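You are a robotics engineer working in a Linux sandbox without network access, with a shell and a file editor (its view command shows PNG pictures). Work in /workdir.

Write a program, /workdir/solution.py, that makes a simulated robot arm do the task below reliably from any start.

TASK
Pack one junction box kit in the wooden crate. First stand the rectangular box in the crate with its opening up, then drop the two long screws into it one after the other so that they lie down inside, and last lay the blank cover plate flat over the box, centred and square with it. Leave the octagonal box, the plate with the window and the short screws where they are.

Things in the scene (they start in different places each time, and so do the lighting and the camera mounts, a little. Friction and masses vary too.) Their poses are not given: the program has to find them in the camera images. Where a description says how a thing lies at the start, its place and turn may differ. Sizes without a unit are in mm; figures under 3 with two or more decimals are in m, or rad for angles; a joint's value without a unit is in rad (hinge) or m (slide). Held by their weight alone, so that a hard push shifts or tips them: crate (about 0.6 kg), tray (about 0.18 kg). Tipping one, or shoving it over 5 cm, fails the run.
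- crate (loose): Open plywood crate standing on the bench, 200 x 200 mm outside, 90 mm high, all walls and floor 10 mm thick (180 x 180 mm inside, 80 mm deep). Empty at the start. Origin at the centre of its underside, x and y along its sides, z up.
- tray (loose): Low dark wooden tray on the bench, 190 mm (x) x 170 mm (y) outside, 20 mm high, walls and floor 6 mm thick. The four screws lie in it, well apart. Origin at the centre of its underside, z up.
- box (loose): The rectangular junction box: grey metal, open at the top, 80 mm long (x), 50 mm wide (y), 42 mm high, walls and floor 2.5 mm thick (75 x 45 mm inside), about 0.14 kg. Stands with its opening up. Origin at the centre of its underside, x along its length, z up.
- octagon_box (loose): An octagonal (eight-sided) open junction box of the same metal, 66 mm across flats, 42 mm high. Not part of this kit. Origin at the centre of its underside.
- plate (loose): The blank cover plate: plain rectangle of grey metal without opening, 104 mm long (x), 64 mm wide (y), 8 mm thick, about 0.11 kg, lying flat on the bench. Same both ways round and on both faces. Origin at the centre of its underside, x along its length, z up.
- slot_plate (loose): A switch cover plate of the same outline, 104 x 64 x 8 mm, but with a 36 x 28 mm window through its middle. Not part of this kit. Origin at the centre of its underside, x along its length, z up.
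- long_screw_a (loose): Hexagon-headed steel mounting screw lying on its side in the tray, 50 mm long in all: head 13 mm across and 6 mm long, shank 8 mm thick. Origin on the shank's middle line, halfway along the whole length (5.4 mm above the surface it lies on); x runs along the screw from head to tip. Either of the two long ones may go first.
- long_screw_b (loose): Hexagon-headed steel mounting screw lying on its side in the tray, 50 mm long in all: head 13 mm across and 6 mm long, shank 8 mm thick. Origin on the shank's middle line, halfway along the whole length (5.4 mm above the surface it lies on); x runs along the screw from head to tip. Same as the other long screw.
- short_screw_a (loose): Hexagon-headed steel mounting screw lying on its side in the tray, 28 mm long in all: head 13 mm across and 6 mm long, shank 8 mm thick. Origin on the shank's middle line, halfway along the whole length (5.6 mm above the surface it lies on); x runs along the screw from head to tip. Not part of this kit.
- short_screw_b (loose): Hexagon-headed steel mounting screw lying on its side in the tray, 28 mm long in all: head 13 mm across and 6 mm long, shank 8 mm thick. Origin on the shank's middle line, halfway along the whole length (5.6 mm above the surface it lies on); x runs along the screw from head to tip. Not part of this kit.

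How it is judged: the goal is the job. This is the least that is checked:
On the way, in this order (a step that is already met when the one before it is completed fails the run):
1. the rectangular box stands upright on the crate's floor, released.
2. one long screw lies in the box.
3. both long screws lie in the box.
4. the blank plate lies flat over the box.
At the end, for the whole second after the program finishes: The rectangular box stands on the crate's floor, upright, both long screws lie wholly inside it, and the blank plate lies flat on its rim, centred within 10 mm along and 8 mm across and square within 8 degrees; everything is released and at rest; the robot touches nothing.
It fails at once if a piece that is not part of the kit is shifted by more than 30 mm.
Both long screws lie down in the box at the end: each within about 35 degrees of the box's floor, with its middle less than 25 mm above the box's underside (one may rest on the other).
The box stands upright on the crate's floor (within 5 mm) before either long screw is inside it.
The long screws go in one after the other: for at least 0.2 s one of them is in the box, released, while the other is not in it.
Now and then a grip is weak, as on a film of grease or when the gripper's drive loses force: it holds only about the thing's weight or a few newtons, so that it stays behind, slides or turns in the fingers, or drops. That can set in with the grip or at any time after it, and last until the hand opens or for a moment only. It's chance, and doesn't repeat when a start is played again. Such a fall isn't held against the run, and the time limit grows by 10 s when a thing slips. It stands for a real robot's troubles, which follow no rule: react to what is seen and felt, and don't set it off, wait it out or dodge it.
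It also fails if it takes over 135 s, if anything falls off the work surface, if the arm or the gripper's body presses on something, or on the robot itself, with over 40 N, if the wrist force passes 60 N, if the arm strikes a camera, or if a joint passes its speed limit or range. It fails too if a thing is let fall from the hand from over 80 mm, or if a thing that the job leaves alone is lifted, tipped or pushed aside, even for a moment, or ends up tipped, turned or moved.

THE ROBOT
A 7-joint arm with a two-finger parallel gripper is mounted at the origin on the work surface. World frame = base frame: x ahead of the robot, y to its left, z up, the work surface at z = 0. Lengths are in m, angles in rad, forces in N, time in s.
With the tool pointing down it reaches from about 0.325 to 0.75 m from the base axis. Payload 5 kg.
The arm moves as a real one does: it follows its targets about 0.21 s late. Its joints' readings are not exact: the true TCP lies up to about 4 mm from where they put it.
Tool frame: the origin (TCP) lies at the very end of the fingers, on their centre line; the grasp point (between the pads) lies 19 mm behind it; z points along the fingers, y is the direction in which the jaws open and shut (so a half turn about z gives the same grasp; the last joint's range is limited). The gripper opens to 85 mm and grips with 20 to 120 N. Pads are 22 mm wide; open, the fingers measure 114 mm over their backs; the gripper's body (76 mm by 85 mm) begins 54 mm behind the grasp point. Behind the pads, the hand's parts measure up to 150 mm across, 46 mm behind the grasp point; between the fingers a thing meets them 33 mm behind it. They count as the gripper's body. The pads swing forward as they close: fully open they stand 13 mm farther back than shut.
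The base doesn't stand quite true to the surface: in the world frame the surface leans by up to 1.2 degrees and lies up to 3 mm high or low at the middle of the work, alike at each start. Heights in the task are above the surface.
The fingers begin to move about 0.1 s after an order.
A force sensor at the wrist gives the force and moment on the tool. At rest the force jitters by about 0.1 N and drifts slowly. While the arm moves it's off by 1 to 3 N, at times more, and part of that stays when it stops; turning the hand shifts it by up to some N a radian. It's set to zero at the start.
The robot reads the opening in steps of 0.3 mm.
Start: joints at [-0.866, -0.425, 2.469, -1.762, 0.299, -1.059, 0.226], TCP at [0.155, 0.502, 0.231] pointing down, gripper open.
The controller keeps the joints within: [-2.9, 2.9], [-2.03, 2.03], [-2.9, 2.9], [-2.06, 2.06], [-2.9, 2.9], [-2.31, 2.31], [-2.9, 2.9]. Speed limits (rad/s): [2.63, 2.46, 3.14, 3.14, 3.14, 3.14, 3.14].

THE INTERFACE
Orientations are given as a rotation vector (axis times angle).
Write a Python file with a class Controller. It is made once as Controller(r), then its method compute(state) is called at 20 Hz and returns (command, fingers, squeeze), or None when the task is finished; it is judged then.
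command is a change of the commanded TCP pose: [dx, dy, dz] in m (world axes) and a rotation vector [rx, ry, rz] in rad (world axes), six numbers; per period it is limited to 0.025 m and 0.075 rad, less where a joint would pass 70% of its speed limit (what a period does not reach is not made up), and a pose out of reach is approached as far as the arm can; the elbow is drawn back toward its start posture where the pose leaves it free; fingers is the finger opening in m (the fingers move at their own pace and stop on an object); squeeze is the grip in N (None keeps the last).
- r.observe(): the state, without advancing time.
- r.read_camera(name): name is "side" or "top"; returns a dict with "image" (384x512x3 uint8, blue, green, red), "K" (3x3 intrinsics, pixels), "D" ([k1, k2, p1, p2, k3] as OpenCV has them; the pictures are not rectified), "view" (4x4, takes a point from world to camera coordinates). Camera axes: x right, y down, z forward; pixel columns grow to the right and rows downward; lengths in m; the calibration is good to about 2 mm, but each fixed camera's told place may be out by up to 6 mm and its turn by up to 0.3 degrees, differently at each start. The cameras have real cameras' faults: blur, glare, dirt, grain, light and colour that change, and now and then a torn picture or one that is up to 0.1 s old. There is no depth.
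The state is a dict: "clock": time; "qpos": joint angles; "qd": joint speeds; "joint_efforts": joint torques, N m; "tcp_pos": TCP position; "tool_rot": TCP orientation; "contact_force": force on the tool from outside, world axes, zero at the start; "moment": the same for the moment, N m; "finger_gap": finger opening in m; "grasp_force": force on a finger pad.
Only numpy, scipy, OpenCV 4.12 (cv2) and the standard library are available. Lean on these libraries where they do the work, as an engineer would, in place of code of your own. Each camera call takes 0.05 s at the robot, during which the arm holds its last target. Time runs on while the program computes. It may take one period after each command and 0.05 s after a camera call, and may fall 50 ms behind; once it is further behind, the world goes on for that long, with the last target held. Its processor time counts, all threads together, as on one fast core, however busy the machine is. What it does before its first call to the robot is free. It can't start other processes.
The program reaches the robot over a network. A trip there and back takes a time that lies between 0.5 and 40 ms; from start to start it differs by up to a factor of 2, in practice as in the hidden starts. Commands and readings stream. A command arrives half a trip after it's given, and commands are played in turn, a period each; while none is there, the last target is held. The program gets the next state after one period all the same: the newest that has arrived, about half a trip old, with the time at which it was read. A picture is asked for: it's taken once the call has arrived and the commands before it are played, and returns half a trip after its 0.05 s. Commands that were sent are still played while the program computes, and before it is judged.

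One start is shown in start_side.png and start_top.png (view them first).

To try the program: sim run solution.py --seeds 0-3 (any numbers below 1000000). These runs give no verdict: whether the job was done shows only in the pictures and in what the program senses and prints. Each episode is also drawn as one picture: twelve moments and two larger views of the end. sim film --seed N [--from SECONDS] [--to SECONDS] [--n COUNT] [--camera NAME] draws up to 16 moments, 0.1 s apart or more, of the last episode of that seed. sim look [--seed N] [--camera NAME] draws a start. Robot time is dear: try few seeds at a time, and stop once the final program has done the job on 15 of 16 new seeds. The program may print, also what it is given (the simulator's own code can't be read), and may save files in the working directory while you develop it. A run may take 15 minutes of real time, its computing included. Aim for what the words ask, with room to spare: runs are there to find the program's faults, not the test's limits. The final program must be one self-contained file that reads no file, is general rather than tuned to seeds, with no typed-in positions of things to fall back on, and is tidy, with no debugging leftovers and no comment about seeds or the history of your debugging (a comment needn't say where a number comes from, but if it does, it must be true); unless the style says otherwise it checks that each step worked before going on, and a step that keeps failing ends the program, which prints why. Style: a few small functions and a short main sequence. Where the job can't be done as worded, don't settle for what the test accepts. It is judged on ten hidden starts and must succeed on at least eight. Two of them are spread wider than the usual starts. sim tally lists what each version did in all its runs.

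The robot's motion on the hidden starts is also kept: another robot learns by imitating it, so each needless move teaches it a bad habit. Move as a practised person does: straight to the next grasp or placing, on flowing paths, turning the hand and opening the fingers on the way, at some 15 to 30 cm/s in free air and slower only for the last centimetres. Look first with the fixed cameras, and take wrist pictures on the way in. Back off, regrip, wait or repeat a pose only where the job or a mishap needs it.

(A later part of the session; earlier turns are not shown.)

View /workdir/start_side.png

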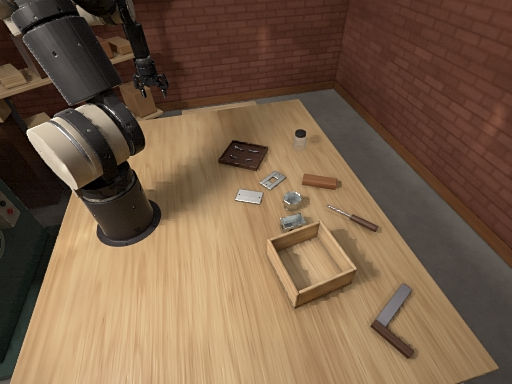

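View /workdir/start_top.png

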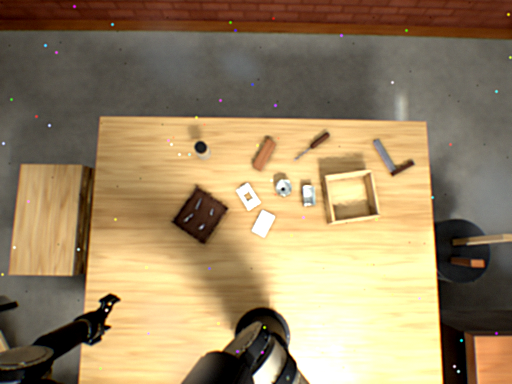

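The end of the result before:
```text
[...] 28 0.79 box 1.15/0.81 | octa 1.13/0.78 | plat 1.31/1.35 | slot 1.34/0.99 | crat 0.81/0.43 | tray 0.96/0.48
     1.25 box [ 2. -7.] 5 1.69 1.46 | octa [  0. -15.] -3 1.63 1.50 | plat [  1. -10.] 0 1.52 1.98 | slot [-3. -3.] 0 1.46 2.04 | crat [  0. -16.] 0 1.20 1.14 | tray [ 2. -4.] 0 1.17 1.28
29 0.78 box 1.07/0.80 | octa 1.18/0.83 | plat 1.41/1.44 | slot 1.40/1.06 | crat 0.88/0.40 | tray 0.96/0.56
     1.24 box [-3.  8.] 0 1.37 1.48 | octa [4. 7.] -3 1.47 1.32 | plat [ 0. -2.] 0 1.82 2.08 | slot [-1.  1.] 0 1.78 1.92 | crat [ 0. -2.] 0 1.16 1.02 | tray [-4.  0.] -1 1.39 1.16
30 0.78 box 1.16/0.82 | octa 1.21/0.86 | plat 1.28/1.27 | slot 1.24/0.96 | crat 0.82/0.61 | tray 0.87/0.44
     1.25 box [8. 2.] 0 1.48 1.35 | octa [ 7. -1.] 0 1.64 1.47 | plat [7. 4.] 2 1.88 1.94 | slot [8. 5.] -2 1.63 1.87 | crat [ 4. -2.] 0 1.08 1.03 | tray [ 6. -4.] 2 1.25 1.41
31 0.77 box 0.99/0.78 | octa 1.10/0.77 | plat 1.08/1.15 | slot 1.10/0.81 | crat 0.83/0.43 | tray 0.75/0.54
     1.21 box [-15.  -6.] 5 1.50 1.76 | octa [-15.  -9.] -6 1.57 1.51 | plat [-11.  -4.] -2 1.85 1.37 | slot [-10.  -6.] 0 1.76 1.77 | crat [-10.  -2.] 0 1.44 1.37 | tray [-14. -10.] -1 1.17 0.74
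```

```bash
cd /workdir; cat > probe2.py <<'E'
import numpy as np, pickle, time
from scipy.spatial.transform import Rotation as R
class Controller:
    def __init__(s,r):
        s.r=r; s.log=[]; s.pics=[]; s.st=r.observe(); s.p=np.r_[s.st['tcp_pos'],np.arctan2(*R.from_rotvec(s.st['tool_rot']).as_matrix()[1::-1,0])]
        s.f=.085; s.g=s.job()
    def step(s,p):
        d=p-s.p; s.p=p.copy(); yield np.r_[d[:3],0,0,d[3]],s.f,25
    def move(s,p,v=.25):
        a=s.p.copy(); p=np.array(p,float); T=max(np.linalg.norm((p-a)[:3])/v*1.5,abs(p[3]-a[3])*1.3,.4); n=int(T/.05)
        for i in range(1,n+1):
            u=i/n; yield from s.step(a+(p-a)*(3*u*u-2*u**3))
    def wait(s,n):
        for i in range(n): yield from s.step(s.p)
    def touch(s,x,y,yaw,f,v):
        s.f=f
        yield from s.move([x,y,.14,yaw]); yield from s.move([x,y,.018-(.012 if f>.08 else 0),yaw]); yield from s.wait(8)
        f0=s.st['contact_force'][2]; e=s.st['tcp_pos']-s.p[:3]
        while s.st['contact_force'][2]-f0<3 and s.p[2]>-.035: yield from s.step(s.p-[0,0,v*.05,0])
        z=s.st['tcp_pos'][2]; zc=s.p[2]; fs=[s.st['contact_force'][2]-f0]
        yield from s.step(np.r_[s.p[:2],z+.001-e[2],yaw])
        for i in range(10): fs.append(s.st['contact_force'][2]-f0); yield from s.wait(1)
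        print(x,y,yaw,f,v,'err',(e*1000).round(2),'z %.4f cmd %.4f'%(z,zc),np.round(fs,1),s.st['qpos'].round(2),round(s.st['finger_gap'],4))
        s.pics.append((s.st,s.r.read_camera('side'),s.r.read_camera('top')))
        yield from s.move([x,y,.14,yaw])
    def job(s):
        yield from s.touch(.30,.22,.6,.0,.015)
        yield from s.touch(.36,0,0,.0,.025)
        yield from s.touch(.36,0,0,.085,.025)
        yield from s.touch(.36,0,1.5,.064,.025)
        yield from s.touch(.38,-.4,-.8,.0,.025)
        yield from s.touch(.70,-.17+.25,0,.0,.025)
        yield from s.touch(.62,.40,.6,.0,.025)
        pickle.dump((s.log,s.pics),open('touch.pkl','wb'))
    def compute(s,st):
        s.st=st; s.log.append((st,s.p.copy(),s.f)); return next(s.g,None)
E
sim run probe2.py --seeds 0
```

```text
seed 0: stopped at 6.60 s: the force at the wrist passed 60 N (6.6 s)
  peaks (forces smoothed over 0.04 s; joint_speed as a share of its limit): {'wrist_N': 62.93, 'joint_speed': 0.73}
seed 0 drawn, picture: /workdir/pics/film_33_0.png
1 run
```

View /workdir/pics/film_33_0.png

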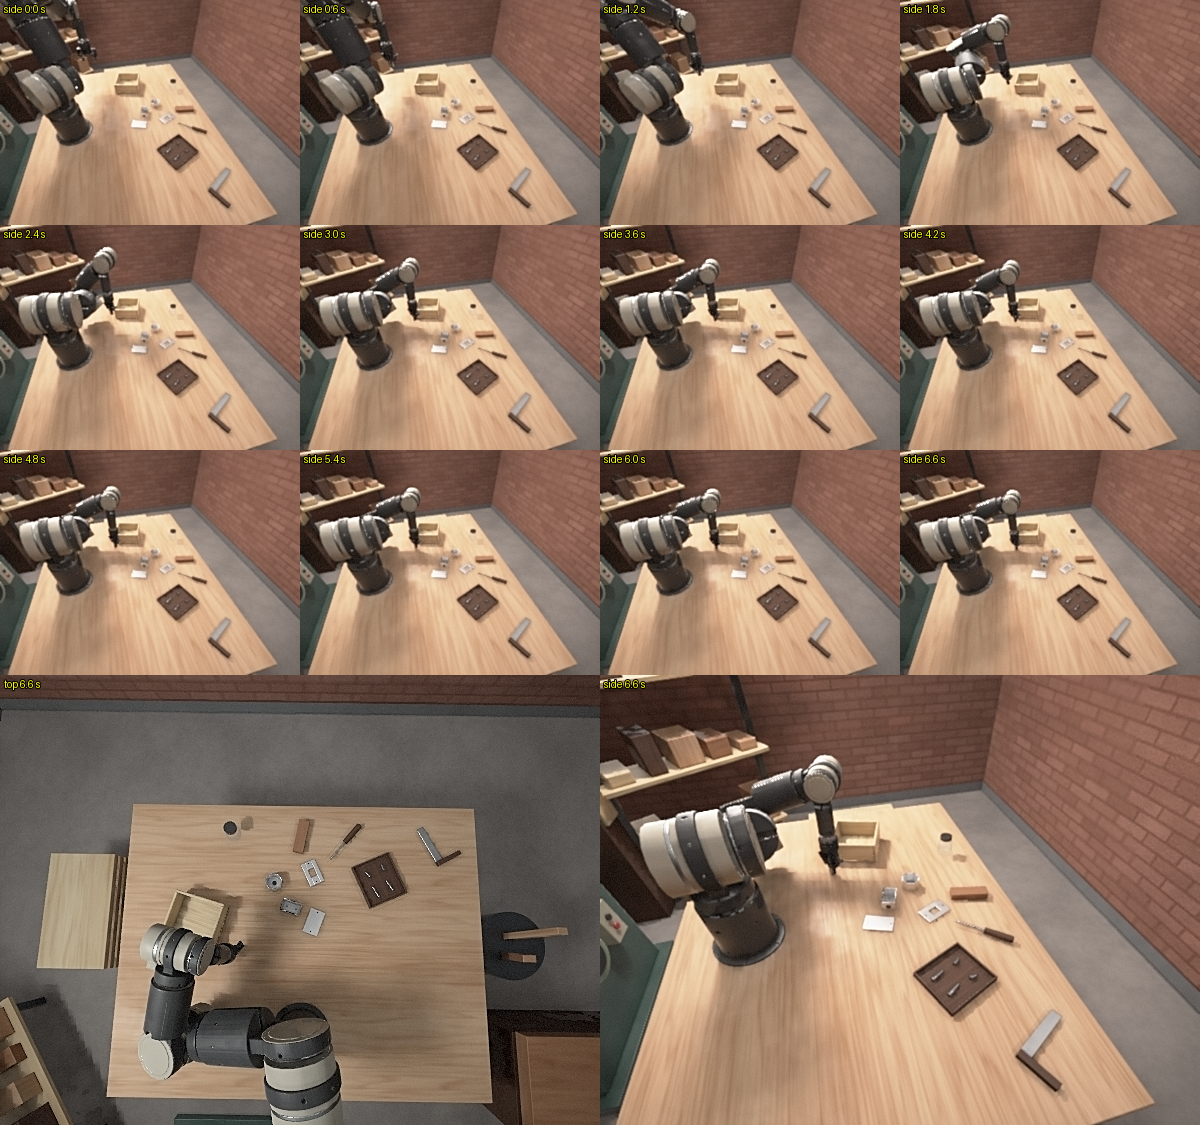

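```bash
cd /workdir; python3 - <<'E'
s=open('probe2.py').read()
s=s.replace("s.log.append((st,s.p.copy(),s.f)); return","s.log.append((st,s.p.copy(),s.f)); pickle.dump(s.log[-1],s.fh); s.fh.flush(); return")
s=s.replace("s.r=r;","s.r=r; s.fh=open('log.pkl','wb');")
s=s.replace("yield from s.move([x,y,.14,yaw]); yield from s.move([x,y,.018-(.012 if f>.08 else 0),yaw]); yield from s.wait(8)",
"yield from s.move([x,y,.14,yaw]); yield from s.wait(10); print('pre',((s.st['tcp_pos']-s.p[:3])*1000).round(1)); s.p[:3]=s.st['tcp_pos']; yield from s.move([x,y,.010-(.012 if f>.08 else 0),yaw]); yield from s.wait(10)")
s=s.replace("-f0<3","-f0<1.5")
a=s.index("        yield from s.touch(.30"); b=s.index("        pickle.dump((s.log")
s=s[:a]+"""        yield from s.touch(.42,.18,.6,.0,.006)
        yield from s.touch(.70,.15,0,.0,.008)
        yield from s.touch(.62,.40,.6,.0,.008)
        yield from s.touch(.38,-.4,-.8,.0,.008)
        yield from s.touch(.38,-.4,-.8,.085,.008)
        yield from s.touch(.38,-.4,.7,.064,.008)
"""+s[b:]
open('probe2.py','w').write(s)
E
sim run probe2.py --seeds 0
cat > rl.py <<'E'
import pickle,numpy as np
def rl(f):
    out=[];fh=open(f,'rb')
    while True:
        try: out.append(pickle.load(fh))
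        except Exception: return out
E
python3 - <<'E'
from rl import *
np.set_printoptions(precision=2,suppress=True,linewidth=200)
L=rl('log.pkl')
for st,p,f in L[:125]: print('%.2f'%st['clock'],p[:3]*1000,(st['tcp_pos']-p[:3])*1000,st['contact_force'],st['qpos'],'%.1f'%(st['finger_gap']*1000),'%.1f'%st['grasp_force'])
E
```

```text
seed 0: stopped at 13.79 s: the force at the wrist passed 60 N (13.79 s)
  peaks (forces smoothed over 0.04 s; joint_speed as a share of its limit): {'wrist_N': 60.0, 'joint_speed': 0.4}
  printed:
    pre [-0.4  1.1  0.3]
    0.42 0.18 0.6 0.0 0.006 err [0.81 0.58 1.36] z -0.0027 cmd -0.0038 [ 9.7 39.2 49.1 51.  50.9 50.9 51.  50.9 50.8 50.9 50.8] [-1.76 -0.97  2.46 -2.03  1.17 -0.6  -0.74] 0.0
    pre [0.1 1.1 1.6]
    0.7 0.15 0 0.0 0.008 err [ 1.73 -0.83  1.49] z -0.0032 cmd -0.0036 [26.3 42.6 46.8 53.1 55.9 56.  56.7 57.3 57.7 57.7 57.8] [-2.37 -1.2   2.7  -1.04  0.5  -1.    0.32] 0.0
seed 0 drawn, picture: /workdir/pics/film_34_0.png
1 run
0.00 [154.51 501.63 231.13] [0. 0. 0.] [0. 0. 0.] [-0.87 -0.43  2.47 -1.76  0.3  -1.06  0.23] 85.3 0.0
0.05 [154.81 501.26 231.03] [-0.3   0.38  0.1 ] [-0.01  0.01  0.04] [-0.87 -0.43  2.47 -1.76  0.3  -1.06  0.23] 85.3 0.0
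0.10 [155.7  500.18 230.72] [-1.19  1.47  0.43] [-0.01 -0.09  0.06] [-0.87 -0.43  2.47 -1.76  0.3  -1.06  0.23] 85.3 0.0
0.15 [157.16 498.42 230.22] [-2.63  3.22  0.92] [-0.01  0.11 -0.09] [-0.87 -0.43  2.47 -1.76  0.3  -1.06  0.23] 80.9 0.0
0.20 [159.15 496.   229.54] [-4.59  5.55  1.58] [-0.48  0.35 -0.01] [-0.87 -0.43  2.47 -1.76  0.3  -1.06  0.23] 74.5 0.0
0.25 [161.66 492.96 228.68] [-6.66  8.01  2.1 ] [-0.26  0.35  0.  ] [-0.87 -0.42  2.47 -1.76  0.3  -1.06  0.23] 67.4 0.0
0.30 [164.67 489.32 227.65] [-8.6  10.3   2.55] [-0.73  0.3   0.32] [-0.87 -0.42  2.47 -1.77  0.3  -1.05  0.23] 60.3 0.0
0.35 [168.14 485.11 226.45] [-10.27  12.43   3.09] [-0.32  1.32  0.5 ] [-0.87 -0.42  2.47 -1.78  0.3  -1.05  0.23] 52.9 0.0
0.40 [172.06 480.37 225.11] [-11.88  14.54   3.71] [-0.75  0.35  0.5 ] [-0.87 -0.42  2.46 -1.78  0.3  -1.05  0.23] 45.2 0.0
0.45 [176.4  475.11 223.62] [-13.61  16.79   4.47] [0.   0.4  0.55] [-0.87 -0.41  2.46 -1.79  0.3  -1.04  0.23] 37.4 0.0
0.50 [181.13 469.38 222.  ] [-15.33  19.     5.26] [-0.28  0.38  0.28] [-0.87 -0.41  2.45 -1.8   0.3  -1.04  0.23] 29.7 0.0
0.55 [186.23 463.19 220.24] [-17.11  21.17   6.04] [-0.37  0.6  -0.81] [-0.87 -0.4   2.45 -1.82  0.29 -1.03  0.23] 21.6 0.0
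0.60 [191.69 456.59 218.37] [-18.88  23.27   6.78] [-0.75  0.16 -0.04] [-0.87 -0.39  2.44 -1.83  0.29 -1.02  0.24] 13.5 0.0
0.65 [197.47 449.59 216.39] [-20.56  25.26   7.44] [-0.41  1.23  0.22] [-0.87 -0.39  2.44 -1.85  0.29 -1.01  0.24] 6.1 0.0
0.70 [203.54 442.22 214.3 ] [-22.34  27.19   8.04] [-0.95  0.23  0.08] [-0.87 -0.38  2.43 -1.86  0.29 -1.01  0.24] 0.3 0.0
0.75 [209.9  434.52 212.12] [-24.03  29.06   8.58] [-1.44 -0.39  0.66] [-0.87 -0.37  2.42 -1.88  0.29 -1.    0.24] 0.0 0.0
0.80 [216.51 426.52 209.85] [-25.55  30.77   9.05] [-0.66  0.55 -0.41] [-0.87 -0.36  2.42 -1.9   0.29 -0.99  0.24] 0.0 0.0
0.85 [223.34 418.24 207.51] [-26.83  32.33   9.48] [ 0.14 -0.7   0.18] [-0.87 -0.35  2.41 -1.91  0.28 -0.98  0.24] 0.0 0.0
0.90 [230.38 409.71 205.09] [-27.93  33.76   9.9 ] [-0.59 -0.3  -0.24] [-0.87 -0.34  2.4  -1.93  0.28 -0.97  0.24] 0.0 0.0
0.95 [237.6  400.97 202.61] [-28.91  35.    10.26] [-0.5  -0.61 -0.6 ] [-0.88 -0.34  2.39 -1.95  0.28 -0.96  0.25] 0.0 0.0
1.00 [244.97 392.03 200.08] [-29.84  36.15  10.6 ] [ 0.26  0.4  -0.69] [-0.88 -0.33  2.38 -1.97  0.28 -0.95  0.25] 0.0 0.0
1.05 [252.48 382.94 197.5 ] [-30.63  37.22  10.92] [-0.08  0.34  0.22] [-0.88 -0.32  2.37 -1.99  0.28 -0.93  0.24] 0.0 0.0
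1.10 [260.1  373.71 194.89] [-31.12  38.15  11.3 ] [ 0.47  0.13 -0.27] [-0.89 -0.32  2.36 -2.01  0.28 -0.92  0.24] 0.0 0.0
1.15 [267.8  364.39 192.25] [-32.4   39.1   11.64] [ 0.95  0.22 -0.12] [-0.9  -0.31  2.34 -2.02  0.29 -0.91  0.22] 0.0 0.0
1.20 [275.56 354.99 189.58] [-34.5   40.14  12.08] [ 0.89  1.07 -0.54] [-0.9  -0.32  2.31 -2.04  0.32 -0.9   0.19] 0.0 0.0
1.25 [283.35 345.54 186.91] [-36.02  40.99  12.65] [-0.27  0.18  0.12] [-0.9  -0.33  2.27 -2.05  0.35 -0.9   0.14] 0.0 0.0
1.30 [291.16 336.08 184.23] [-36.41  41.32  13.02] [-0.87 -0.18 -0.11] [-0.9  -0.36  2.22 -2.05  0.4  -0.9   0.08] 0.0 0.0
1.35 [298.95 326.64 181.55] [-36.14  41.29  12.96] [-0.16  0.71 -1.29] [-0.91 -0.4   2.17 -2.06  0.45 -0.9   0.02] 0.0 0.0
1.40 [306.71 317.24 178.89] [-35.45  41.25  12.46] [ 0.57  1.6  -0.43] [-0.93 -0.44  2.13 -2.06  0.5  -0.9  -0.05] 0.0 0.0
1.45 [314.41 307.91 176.24] [-34.88  40.45  11.71] [ 0.29 -1.13 -0.11] [-0.94 -0.49  2.1  -2.06  0.55 -0.9  -0.11] 0.0 0.0
1.50 [322.03 298.69 173.63] [-34.19  39.46  10.98] [ 0.75  1.02 -0.15] [-0.97 -0.53  2.07 -2.06  0.6  -0.91 -0.17] 0.0 0.0
1.55 [329.54 289.59 171.05] [-33.21  38.47  10.46] [0.33 0.69 0.12] [-1.   -0.57  2.05 -2.06  0.64 -0.91 -0.22] 0.0 0.0
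1.60 [336.91 280.66 168.52] [-32.16  37.6   10.18] [0.66 0.87 0.2 ] [-1.03 -0.6   2.03 -2.06  0.68 -0.92 -0.27] 0.0 0.0
1.65 [344.13 271.91 166.04] [-31.06  36.77  10.1 ] [0.96 0.62 0.92] [-1.06 -0.63  2.01 -2.06  0.72 -0.93 -0.32] 0.0 0.0
1.70 [351.17 263.38 163.63] [-30.08  36.04  10.08] [ 0.72 -0.17 -0.17] [-1.09 -0.65  2.   -2.06  0.75 -0.93 -0.36] 0.0 0.0
1.75 [358.   255.1  161.28] [-29.09  35.35  10.07] [ 0.73  0.56 -0.46] [-1.12 -0.67  1.99 -2.06  0.77 -0.93 -0.39] 0.0 0.0
1.80 [364.61 247.1  159.01] [-28.1   34.58   9.98] [ 0.12  0.22 -0.4 ] [-1.15 -0.69  1.99 -2.06  0.8  -0.94 -0.42] 0.0 0.0
1.85 [370.97 239.4  156.83] [-27.15  33.6    9.81] [ 1.54 -0.31 -0.75] [-1.18 -0.7   1.99 -2.06  0.81 -0.94 -0.44] 0.0 0.0
1.90 [377.04 232.04 154.75] [-26.43  32.17   9.67] [ 1.29 -0.62  0.01] [-1.21 -0.71  1.99 -2.06  0.83 -0.94 -0.46] 0.0 0.0
1.95 [382.82 225.04 152.76] [-25.52  30.68   9.46] [ 2.23 -0.39 -0.53] [-1.24 -0.72  2.   -2.06  0.83 -0.93 -0.47] 0.0 0.0
2.00 [388.28 218.43 150.89] [-24.57  29.16   9.08] [ 1.06 -0.69  0.18] [-1.27 -0.72  2.   -2.06  0.84 -0.93 -0.48] 0.0 0.0
2.05 [393.38 212.25 149.14] [-23.7   27.79   8.7 ] [ 2.11 -0.39  0.06] [-1.3  -0.73  2.01 -2.06  0.85 -0.92 -0.49] 0.0 0.0
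2.10 [398.11 206.51 147.51] [-22.62  26.47   8.38] [ 0.72 -0.43  0.64] [-1.33 -0.73  2.02 -2.06  0.85 -0.92 -0.5 ] 0.0 0.0
2.15 [402.45 201.26 146.02] [-21.32  25.04   8.05] [ 0.45  0.17 -0.53] [-1.36 -0.73  2.03 -2.06  0.85 -0.92 -0.51] 0.0 0.0
2.20 [406.37 196.51 144.68] [-19.84  23.32   7.68] [ 0.01 -0.79  0.13] [-1.38 -0.73  2.04 -2.06  0.85 -0.91 -0.51] 0.0 0.0
2.25 [409.84 192.31 143.49] [-18.25  21.36   7.21] [ 1.42 -0.58  0.65] [-1.4  -0.73  2.04 -2.05  0.86 -0.91 -0.52] 0.0 0.0
2.30 [412.84 188.67 142.46] [-16.53  19.16   6.65] [1.04 0.27 0.53] [-1.43 -0.73  2.05 -2.05  0.86 -0.91 -0.52] 0.0 0.0
2.35 [415.36 185.63 141.59] [-14.69  16.81   6.03] [ 1.27 -0.65 -0.45] [-1.45 -0.74  2.06 -2.05  0.86 -0.9  -0.52] 0.0 0.0
2.40 [417.35 183.21 140.91] [-12.76  14.27   5.32] [ 1.18 -0.67 -0.66] [-1.47 -0.74  2.07 -2.04  0.86 -0.9  -0.53] 0.0 0.0
2.45 [418.81 181.45 140.41] [-10.72  11.63   4.58] [ 1.06 -0.06 -0.36] [-1.48 -0.74  2.07 -2.04  0.86 -0.9  -0.53] 0.0 0.0
2.50 [419.7  180.37 140.1 ] [-8.56  8.88  3.81] [ 0.88 -0.93 -0.36] [-1.5  -0.74  2.08 -2.04  0.86 -0.9  -0.53] 0.0 0.0
2.55 [420. 180. 140.] [-6.26  6.26  2.96] [ 1.15 -0.82 -0.22] [-1.51 -0.75  2.08 -2.04  0.86 -0.89 -0.53] 0.0 0.0
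2.60 [420. 180. 140.] [-4.19  4.04  2.16] [ 1.08 -1.09 -0.17] [-1.52 -0.75  2.09 -2.03  0.86 -0.89 -0.53] 0.0 0.0
2.65 [420. 180. 140.] [-2.69  2.39  1.51] [ 1.6  -0.78 -0.16] [-1.53 -0.75  2.09 -2.03  0.86 -0.89 -0.53] 0.0 0.0
2.70 [420. 180. 140.] [-1.7   1.36  1.05] [ 1.15 -0.43 -0.48] [-1.53 -0.75  2.09 -2.03  0.86 -0.89 -0.53] 0.0 0.0
2.75 [420. 180. 140.] [-1.15  0.88  0.73] [ 1.06 -0.52 -0.41] [-1.54 -0.75  2.09 -2.03  0.86 -0.89 -0.53] 0.0 0.0
2.80 [420. 180. 140.] [-0.84  0.82  0.57] [ 1.26 -0.62 -0.32] [-1.54 -0.75  2.09 -2.03  0.86 -0.89 -0.53] 0.0 0.0
2.85 [420. 180. 140.] [-0.72  0.97  0.47] [ 0.95 -0.78 -0.13] [-1.54 -0.75  2.09 -2.03  0.86 -0.89 -0.54] 0.0 0.0
2.90 [420. 180. 140.] [-0.67  1.17  0.4 ] [ 1.21 -0.69 -0.07] [-1.54 -0.75  2.09 -2.03  0.86 -0.89 -0.54] 0.0 0.0
2.95 [420. 180. 140.] [-0.6   1.28  0.38] [ 1.08 -0.47 -0.09] [-1.54 -0.75  2.09 -2.03  0.86 -0.89 -0.54] 0.0 0.0
3.00 [420. 180. 140.] [-0.54  1.22  0.34] [ 1.04 -0.85 -0.06] [-1.54 -0.75  2.09 -2.03  0.86 -0.89 -0.54] 0.0 0.0
3.05 [420. 180. 140.] [-0.44  1.09  0.32] [ 1.2  -0.63 -0.05] [-1.54 -0.75  2.09 -2.03  0.86 -0.89 -0.54] 0.0 0.0
3.10 [419.56 181.08 138.66] [ 0.09 -0.2   1.64] [ 1.35 -0.26 -0.07] [-1.54 -0.75  2.09 -2.03  0.86 -0.89 -0.54] 0.0 0.0
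3.15 [419.58 181.04 133.99] [ 0.21 -0.33  6.26] [ 1.26 -0.7  -0.31] [-1.54 -0.75  2.09 -2.03  0.86 -0.89 -0.54] 0.0 0.0
3.20 [419.6  180.98 126.77] [ 0.47 -0.14 13.14] [ 0.92 -1.02  0.25] [-1.54 -0.75  2.09 -2.03  0.87 -0.89 -0.54] 0.0 0.0
3.25 [419.64 180.9  117.46] [ 0.96  0.68 21.25] [ 1.27 -0.86  0.92] [-1.54 -0.75  2.1  -2.03  0.87 -0.89 -0.54] 0.0 0.0
3.30 [419.67 180.81 106.53] [ 1.31  1.73 29.41] [ 1.29 -0.78  0.66] [-1.55 -0.76  2.11 -2.03  0.88 -0.88 -0.54] 0.0 0.0
3.35 [419.71 180.71  94.45] [ 1.25  2.59 36.69] [ 0.88 -1.41  1.15] [-1.55 -0.76  2.12 -2.03  0.89 -0.87 -0.55] 0.0 0.0
3.40 [419.76 180.6   81.67] [ 0.95  3.09 42.59] [ 0.53 -0.98  1.31] [-1.56 -0.77  2.14 -2.03  0.91 -0.85 -0.56] 0.0 0.0
3.45 [419.8  180.49  68.65] [ 0.77  3.3  46.98] [ 0.67 -0.52  1.48] [-1.58 -0.79  2.16 -2.04  0.93 -0.84 -0.58] 0.0 0.0
3.50 [419.84 180.38  55.87] [ 0.86  3.22 49.71] [ 1.7  -0.06 -0.21] [-1.59 -0.81  2.18 -2.04  0.95 -0.82 -0.59] 0.0 0.0
3.55 [419.89 180.28  43.79] [ 1.03  2.78 50.56] [ 1.58 -1.33 -0.46] [-1.61 -0.82  2.21 -2.04  0.98 -0.8  -0.61] 0.0 0.0
3.60 [419.92 180.19  32.86] [ 1.21  2.1  49.44] [ 0.41 -0.41 -0.98] [-1.63 -0.85  2.24 -2.04  1.   -0.77 -0.63] 0.0 0.0
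3.65 [419.95 180.11  23.55] [ 1.25  1.14 46.32] [ 0.49 -0.62 -0.56] [-1.65 -0.87  2.27 -2.04  1.03 -0.75 -0.65] 0.0 0.0
3.70 [419.98 180.05  16.33] [ 1.07  0.11 41.23] [ 1.2  -1.03  0.16] [-1.66 -0.89  2.3  -2.05  1.05 -0.73 -0.66] 0.0 0.0
3.75 [419.99 180.01  11.66] [ 0.51 -1.31 34.24] [ 1.11 -0.64 -0.74] [-1.68 -0.9   2.33 -2.04  1.07 -0.7  -0.68] 0.0 0.0
3.80 [420. 180.  10.] [-0.08 -2.67 25.38] [ 1.49 -1.1  -0.03] [-1.7  -0.92  2.36 -2.04  1.09 -0.68 -0.69] 0.0 0.0
3.85 [420. 180.  10.] [-0.46 -3.72 16.49] [ 1.75 -0.81 -0.48] [-1.71 -0.93  2.38 -2.04  1.11 -0.67 -0.7 ] 0.0 0.0
3.90 [420. 180.  10.] [-0.73 -4.69  9.6 ] [ 1.31 -1.04 -1.6 ] [-1.72 -0.94  2.4  -2.04  1.12 -0.65 -0.71] 0.0 0.0
3.95 [420. 180.  10.] [-0.82 -5.41  4.91] [ 0.95 -0.48 -1.12] [-1.73 -0.95  2.41 -2.04  1.13 -0.64 -0.71] 0.0 0.0
4.00 [420. 180.  10.] [-0.51 -5.41  2.37] [ 0.5  -0.49 -0.67] [-1.73 -0.95  2.41 -2.04  1.14 -0.64 -0.72] 0.0 0.0
4.05 [420. 180.  10.] [ 0.12 -4.58  1.4 ] [ 1.19 -0.74 -0.32] [-1.74 -0.95  2.42 -2.04  1.14 -0.64 -0.72] 0.0 0.0
4.10 [420. 180.  10.] [ 0.63 -3.16  1.22] [ 1.25 -0.86 -0.14] [-1.74 -0.95  2.42 -2.04  1.14 -0.63 -0.72] 0.0 0.0
4.15 [420. 180.  10.] [ 0.93 -1.76  1.34] [ 1.2  -0.76 -0.08] [-1.74 -0.95  2.42 -2.04  1.14 -0.63 -0.72] 0.0 0.0
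4.20 [420. 180.  10.] [ 1.01 -0.57  1.47] [ 1.33 -0.69  0.27] [-1.73 -0.95  2.42 -2.04  1.14 -0.63 -0.72] 0.0 0.0
4.25 [420. 180.  10.] [0.95 0.19 1.49] [ 1.31 -0.75  0.23] [-1.74 -0.95  2.42 -2.04  1.14 -0.63 -0.72] 0.0 0.0
4.30 [420. 180.  10.] [0.81 0.58 1.36] [ 1.31 -0.7  -0.04] [-1.73 -0.95  2.42 -2.04  1.15 -0.63 -0.72] 0.0 0.0
4.35 [420.  180.    9.7] [0.72 0.64 1.49] [ 1.17 -0.83 -0.23] [-1.73 -0.95  2.42 -2.04  1.15 -0.63 -0.72] 0.0 0.0
4.40 [420.  180.    9.4] [0.64 0.56 1.54] [ 0.86 -0.58 -0.12] [-1.73 -0.95  2.42 -2.04  1.15 -0.63 -0.72] 0.0 0.0
4.45 [420.  180.    9.1] [0.56 0.39 1.53] [ 1.28 -0.51 -0.28] [-1.73 -0.95  2.42 -2.04  1.15 -0.63 -0.72] 0.0 0.0
4.50 [420.  180.    8.8] [0.45 0.22 1.44] [ 1.29 -0.66 -0.07] [-1.73 -0.95  2.42 -2.04  1.15 -0.63 -0.72] 0.0 0.0
4.55 [420.  180.    8.5] [0.36 0.03 1.31] [ 1.35 -0.37 -0.05] [-1.74 -0.95  2.43 -2.04  1.15 -0.63 -0.72] 0.0 0.0
4.60 [420.  180.    8.2] [ 0.31 -0.17  1.17] [ 1.29 -0.46 -0.02] [-1.74 -0.95  2.43 -2.04  1.15 -0.63 -0.72] 0.0 0.0
4.65 [420.  180.    7.9] [ 0.29 -0.44  1.08] [ 1.2  -0.56 -0.12] [-1.74 -0.95  2.43 -2.04  1.15 -0.63 -0.73] 0.0 0.0
4.70 [420.  180.    7.6] [ 0.32 -0.62  1.03] [ 0.91 -0.65  0.11] [-1.74 -0.95  2.43 -2.04  1.15 -0.63 -0.73] 0.0 0.0
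4.75 [420.  180.    7.3] [ 0.37 -0.8   1.04] [ 1.01 -0.91  0.22] [-1.74 -0.95  2.43 -2.04  1.15 -0.63 -0.73] 0.0 0.0
4.80 [420. 180.   7.] [ 0.42 -0.94  1.06] [ 1.06 -0.62 -0.18] [-1.74 -0.96  2.43 -2.04  1.15 -0.62 -0.73] 0.0 0.0
4.85 [420.  180.    6.7] [ 0.48 -0.98  1.09] [ 1.13 -0.88 -0.13] [-1.74 -0.96  2.43 -2.04  1.15 -0.62 -0.73] 0.0 0.0
4.90 [420.  180.    6.4] [ 0.52 -0.97  1.13] [ 1.19 -0.61 -0.06] [-1.74 -0.96  2.43 -2.04  1.15 -0.62 -0.73] 0.0 0.0
4.95 [420.  180.    6.1] [ 0.51 -0.97  1.15] [ 1.18 -0.44 -0.09] [-1.74 -0.96  2.43 -2.04  1.15 -0.62 -0.73] 0.0 0.0
5.00 [420.  180.    5.8] [ 0.53 -0.95  1.16] [ 1.06 -0.64 -0.02] [-1.74 -0.96  2.43 -2.04  1.15 -0.62 -0.73] 0.0 0.0
5.05 [420.  180.    5.5] [ 0.52 -0.95  1.14] [ 0.94 -0.67 -0.01] [-1.74 -0.96  2.43 -2.04  1.15 -0.62 -0.73] 0.0 0.0
5.10 [420.  180.    5.2] [ 0.49 -0.95  1.12] [ 0.87 -0.62 -0.22] [-1.74 -0.96  2.43 -2.04  1.15 -0.62 -0.73] 0.0 0.0
5.15 [420.  180.    4.9] [ 0.49 -0.95  1.11] [ 0.67 -0.72 -0.25] [-1.74 -0.96  2.43 -2.03  1.15 -0.62 -0.73] 0.0 0.0
5.20 [420.  180.    4.6] [ 0.47 -1.01  1.08] [ 0.88 -0.87 -0.17] [-1.74 -0.96  2.44 -2.03  1.15 -0.62 -0.73] 0.0 0.0
5.25 [420.  180.    4.3] [ 0.49 -1.01  1.08] [ 0.9  -1.13  0.17] [-1.74 -0.96  2.44 -2.03  1.15 -0.62 -0.73] 0.0 0.0
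5.30 [420. 180.   4.] [ 0.46 -1.03  1.05] [ 1.22 -0.64 -0.16] [-1.74 -0.96  2.44 -2.03  1.15 -0.62 -0.73] 0.0 0.0
5.35 [420.  180.    3.7] [ 0.48 -1.02  1.07] [ 1.16 -0.42  0.38] [-1.74 -0.96  2.44 -2.03  1.16 -0.62 -0.73] 0.0 0.0
5.40 [420.  180.    3.4] [ 0.49 -1.02  1.08] [ 0.91 -0.38 -0.25] [-1.74 -0.96  2.44 -2.03  1.16 -0.62 -0.73] 0.0 0.0
5.45 [420.  180.    3.1] [ 0.5  -1.02  1.08] [ 1.01 -0.66  0.19] [-1.74 -0.96  2.44 -2.03  1.16 -0.62 -0.73] 0.0 0.0
5.50 [420.  180.    2.8] [ 0.5  -0.99  1.09] [ 0.88 -0.77 -0.06] [-1.75 -0.96  2.44 -2.03  1.16 -0.62 -0.73] 0.0 0.0
5.55 [420.  180.    2.5] [ 0.49 -1.    1.08] [ 1.16 -0.67  0.4 ] [-1.75 -0.96  2.44 -2.03  1.16 -0.62 -0.73] 0.0 0.0
5.60 [420.  180.    2.2] [ 0.5  -1.04  1.09] [ 0.94 -0.78  0.03] [-1.75 -0.96  2.44 -2.03  1.16 -0.62 -0.73] 0.0 0.0
5.65 [420.  180.    1.9] [ 0.5  -1.03  1.09] [ 0.86 -0.55  0.23] [-1.75 -0.96  2.44 -2.03  1.16 -0.61 -0.73] 0.0 0.0
5.70 [420.  180.    1.6] [ 0.49 -0.99  1.09] [ 0.98 -0.64  0.1 ] [-1.75 -0.96  2.44 -2.03  1.16 -0.61 -0.73] 0.0 0.0
5.75 [420.  180.    1.3] [ 0.5  -1.02  1.09] [ 1.24 -0.8   0.04] [-1.75 -0.96  2.44 -2.03  1.16 -0.61 -0.73] 0.0 0.0
5.80 [420. 180.   1.] [ 0.49 -1.01  1.09] [ 1.18 -0.58 -0.  ] [-1.75 -0.96  2.44 -2.03  1.16 -0.61 -0.73] 0.0 0.0
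5.85 [420.  180.    0.7] [ 0.49 -1.02  1.08] [ 1.18 -0.64 -0.11] [-1.75 -0.96  2.45 -2.03  1.16 -0.61 -0.73] 0.0 0.0
5.90 [420.  180.    0.4] [ 0.49 -1.    1.08] [ 1.18 -0.78  0.21] [-1.75 -0.96  2.45 -2.03  1.16 -0.61 -0.73] 0.0 0.0
5.95 [420.  180.    0.1] [ 0.5  -1.    1.08] [ 1.45 -0.69  0.04] [-1.75 -0.97  2.45 -2.03  1.16 -0.61 -0.73] 0.0 0.0
6.00 [420.  180.   -0.2] [ 0.49 -1.01  1.08] [ 1.5  -0.47  0.23] [-1.75 -0.97  2.45 -2.03  1.16 -0.61 -0.74] 0.0 0.0
6.05 [420.  180.   -0.5] [ 0.5  -1.    1.08] [ 1.1  -0.61  0.12] [-1.75 -0.97  2.45 -2.03  1.16 -0.61 -0.74] 0.0 0.0
6.10 [420.  180.   -0.8] [ 0.47 -1.03  1.08] [ 1.22 -0.23  0.11] [-1.75 -0.97  2.45 -2.03  1.16 -0.61 -0.74] 0.0 0.0
6.15 [420.  180.   -1.1] [ 0.48 -1.    1.08] [ 1.22 -0.52 -0.06] [-1.75 -0.97  2.45 -2.03  1.16 -0.61 -0.74] 0.0 0.0
6.20 [420.  180.   -1.4] [ 0.5  -1.01  1.08] [ 1.21 -0.51  0.09] [-1.75 -0.97  2.45 -2.03  1.16 -0.61 -0.74] 0.0 0.0
```

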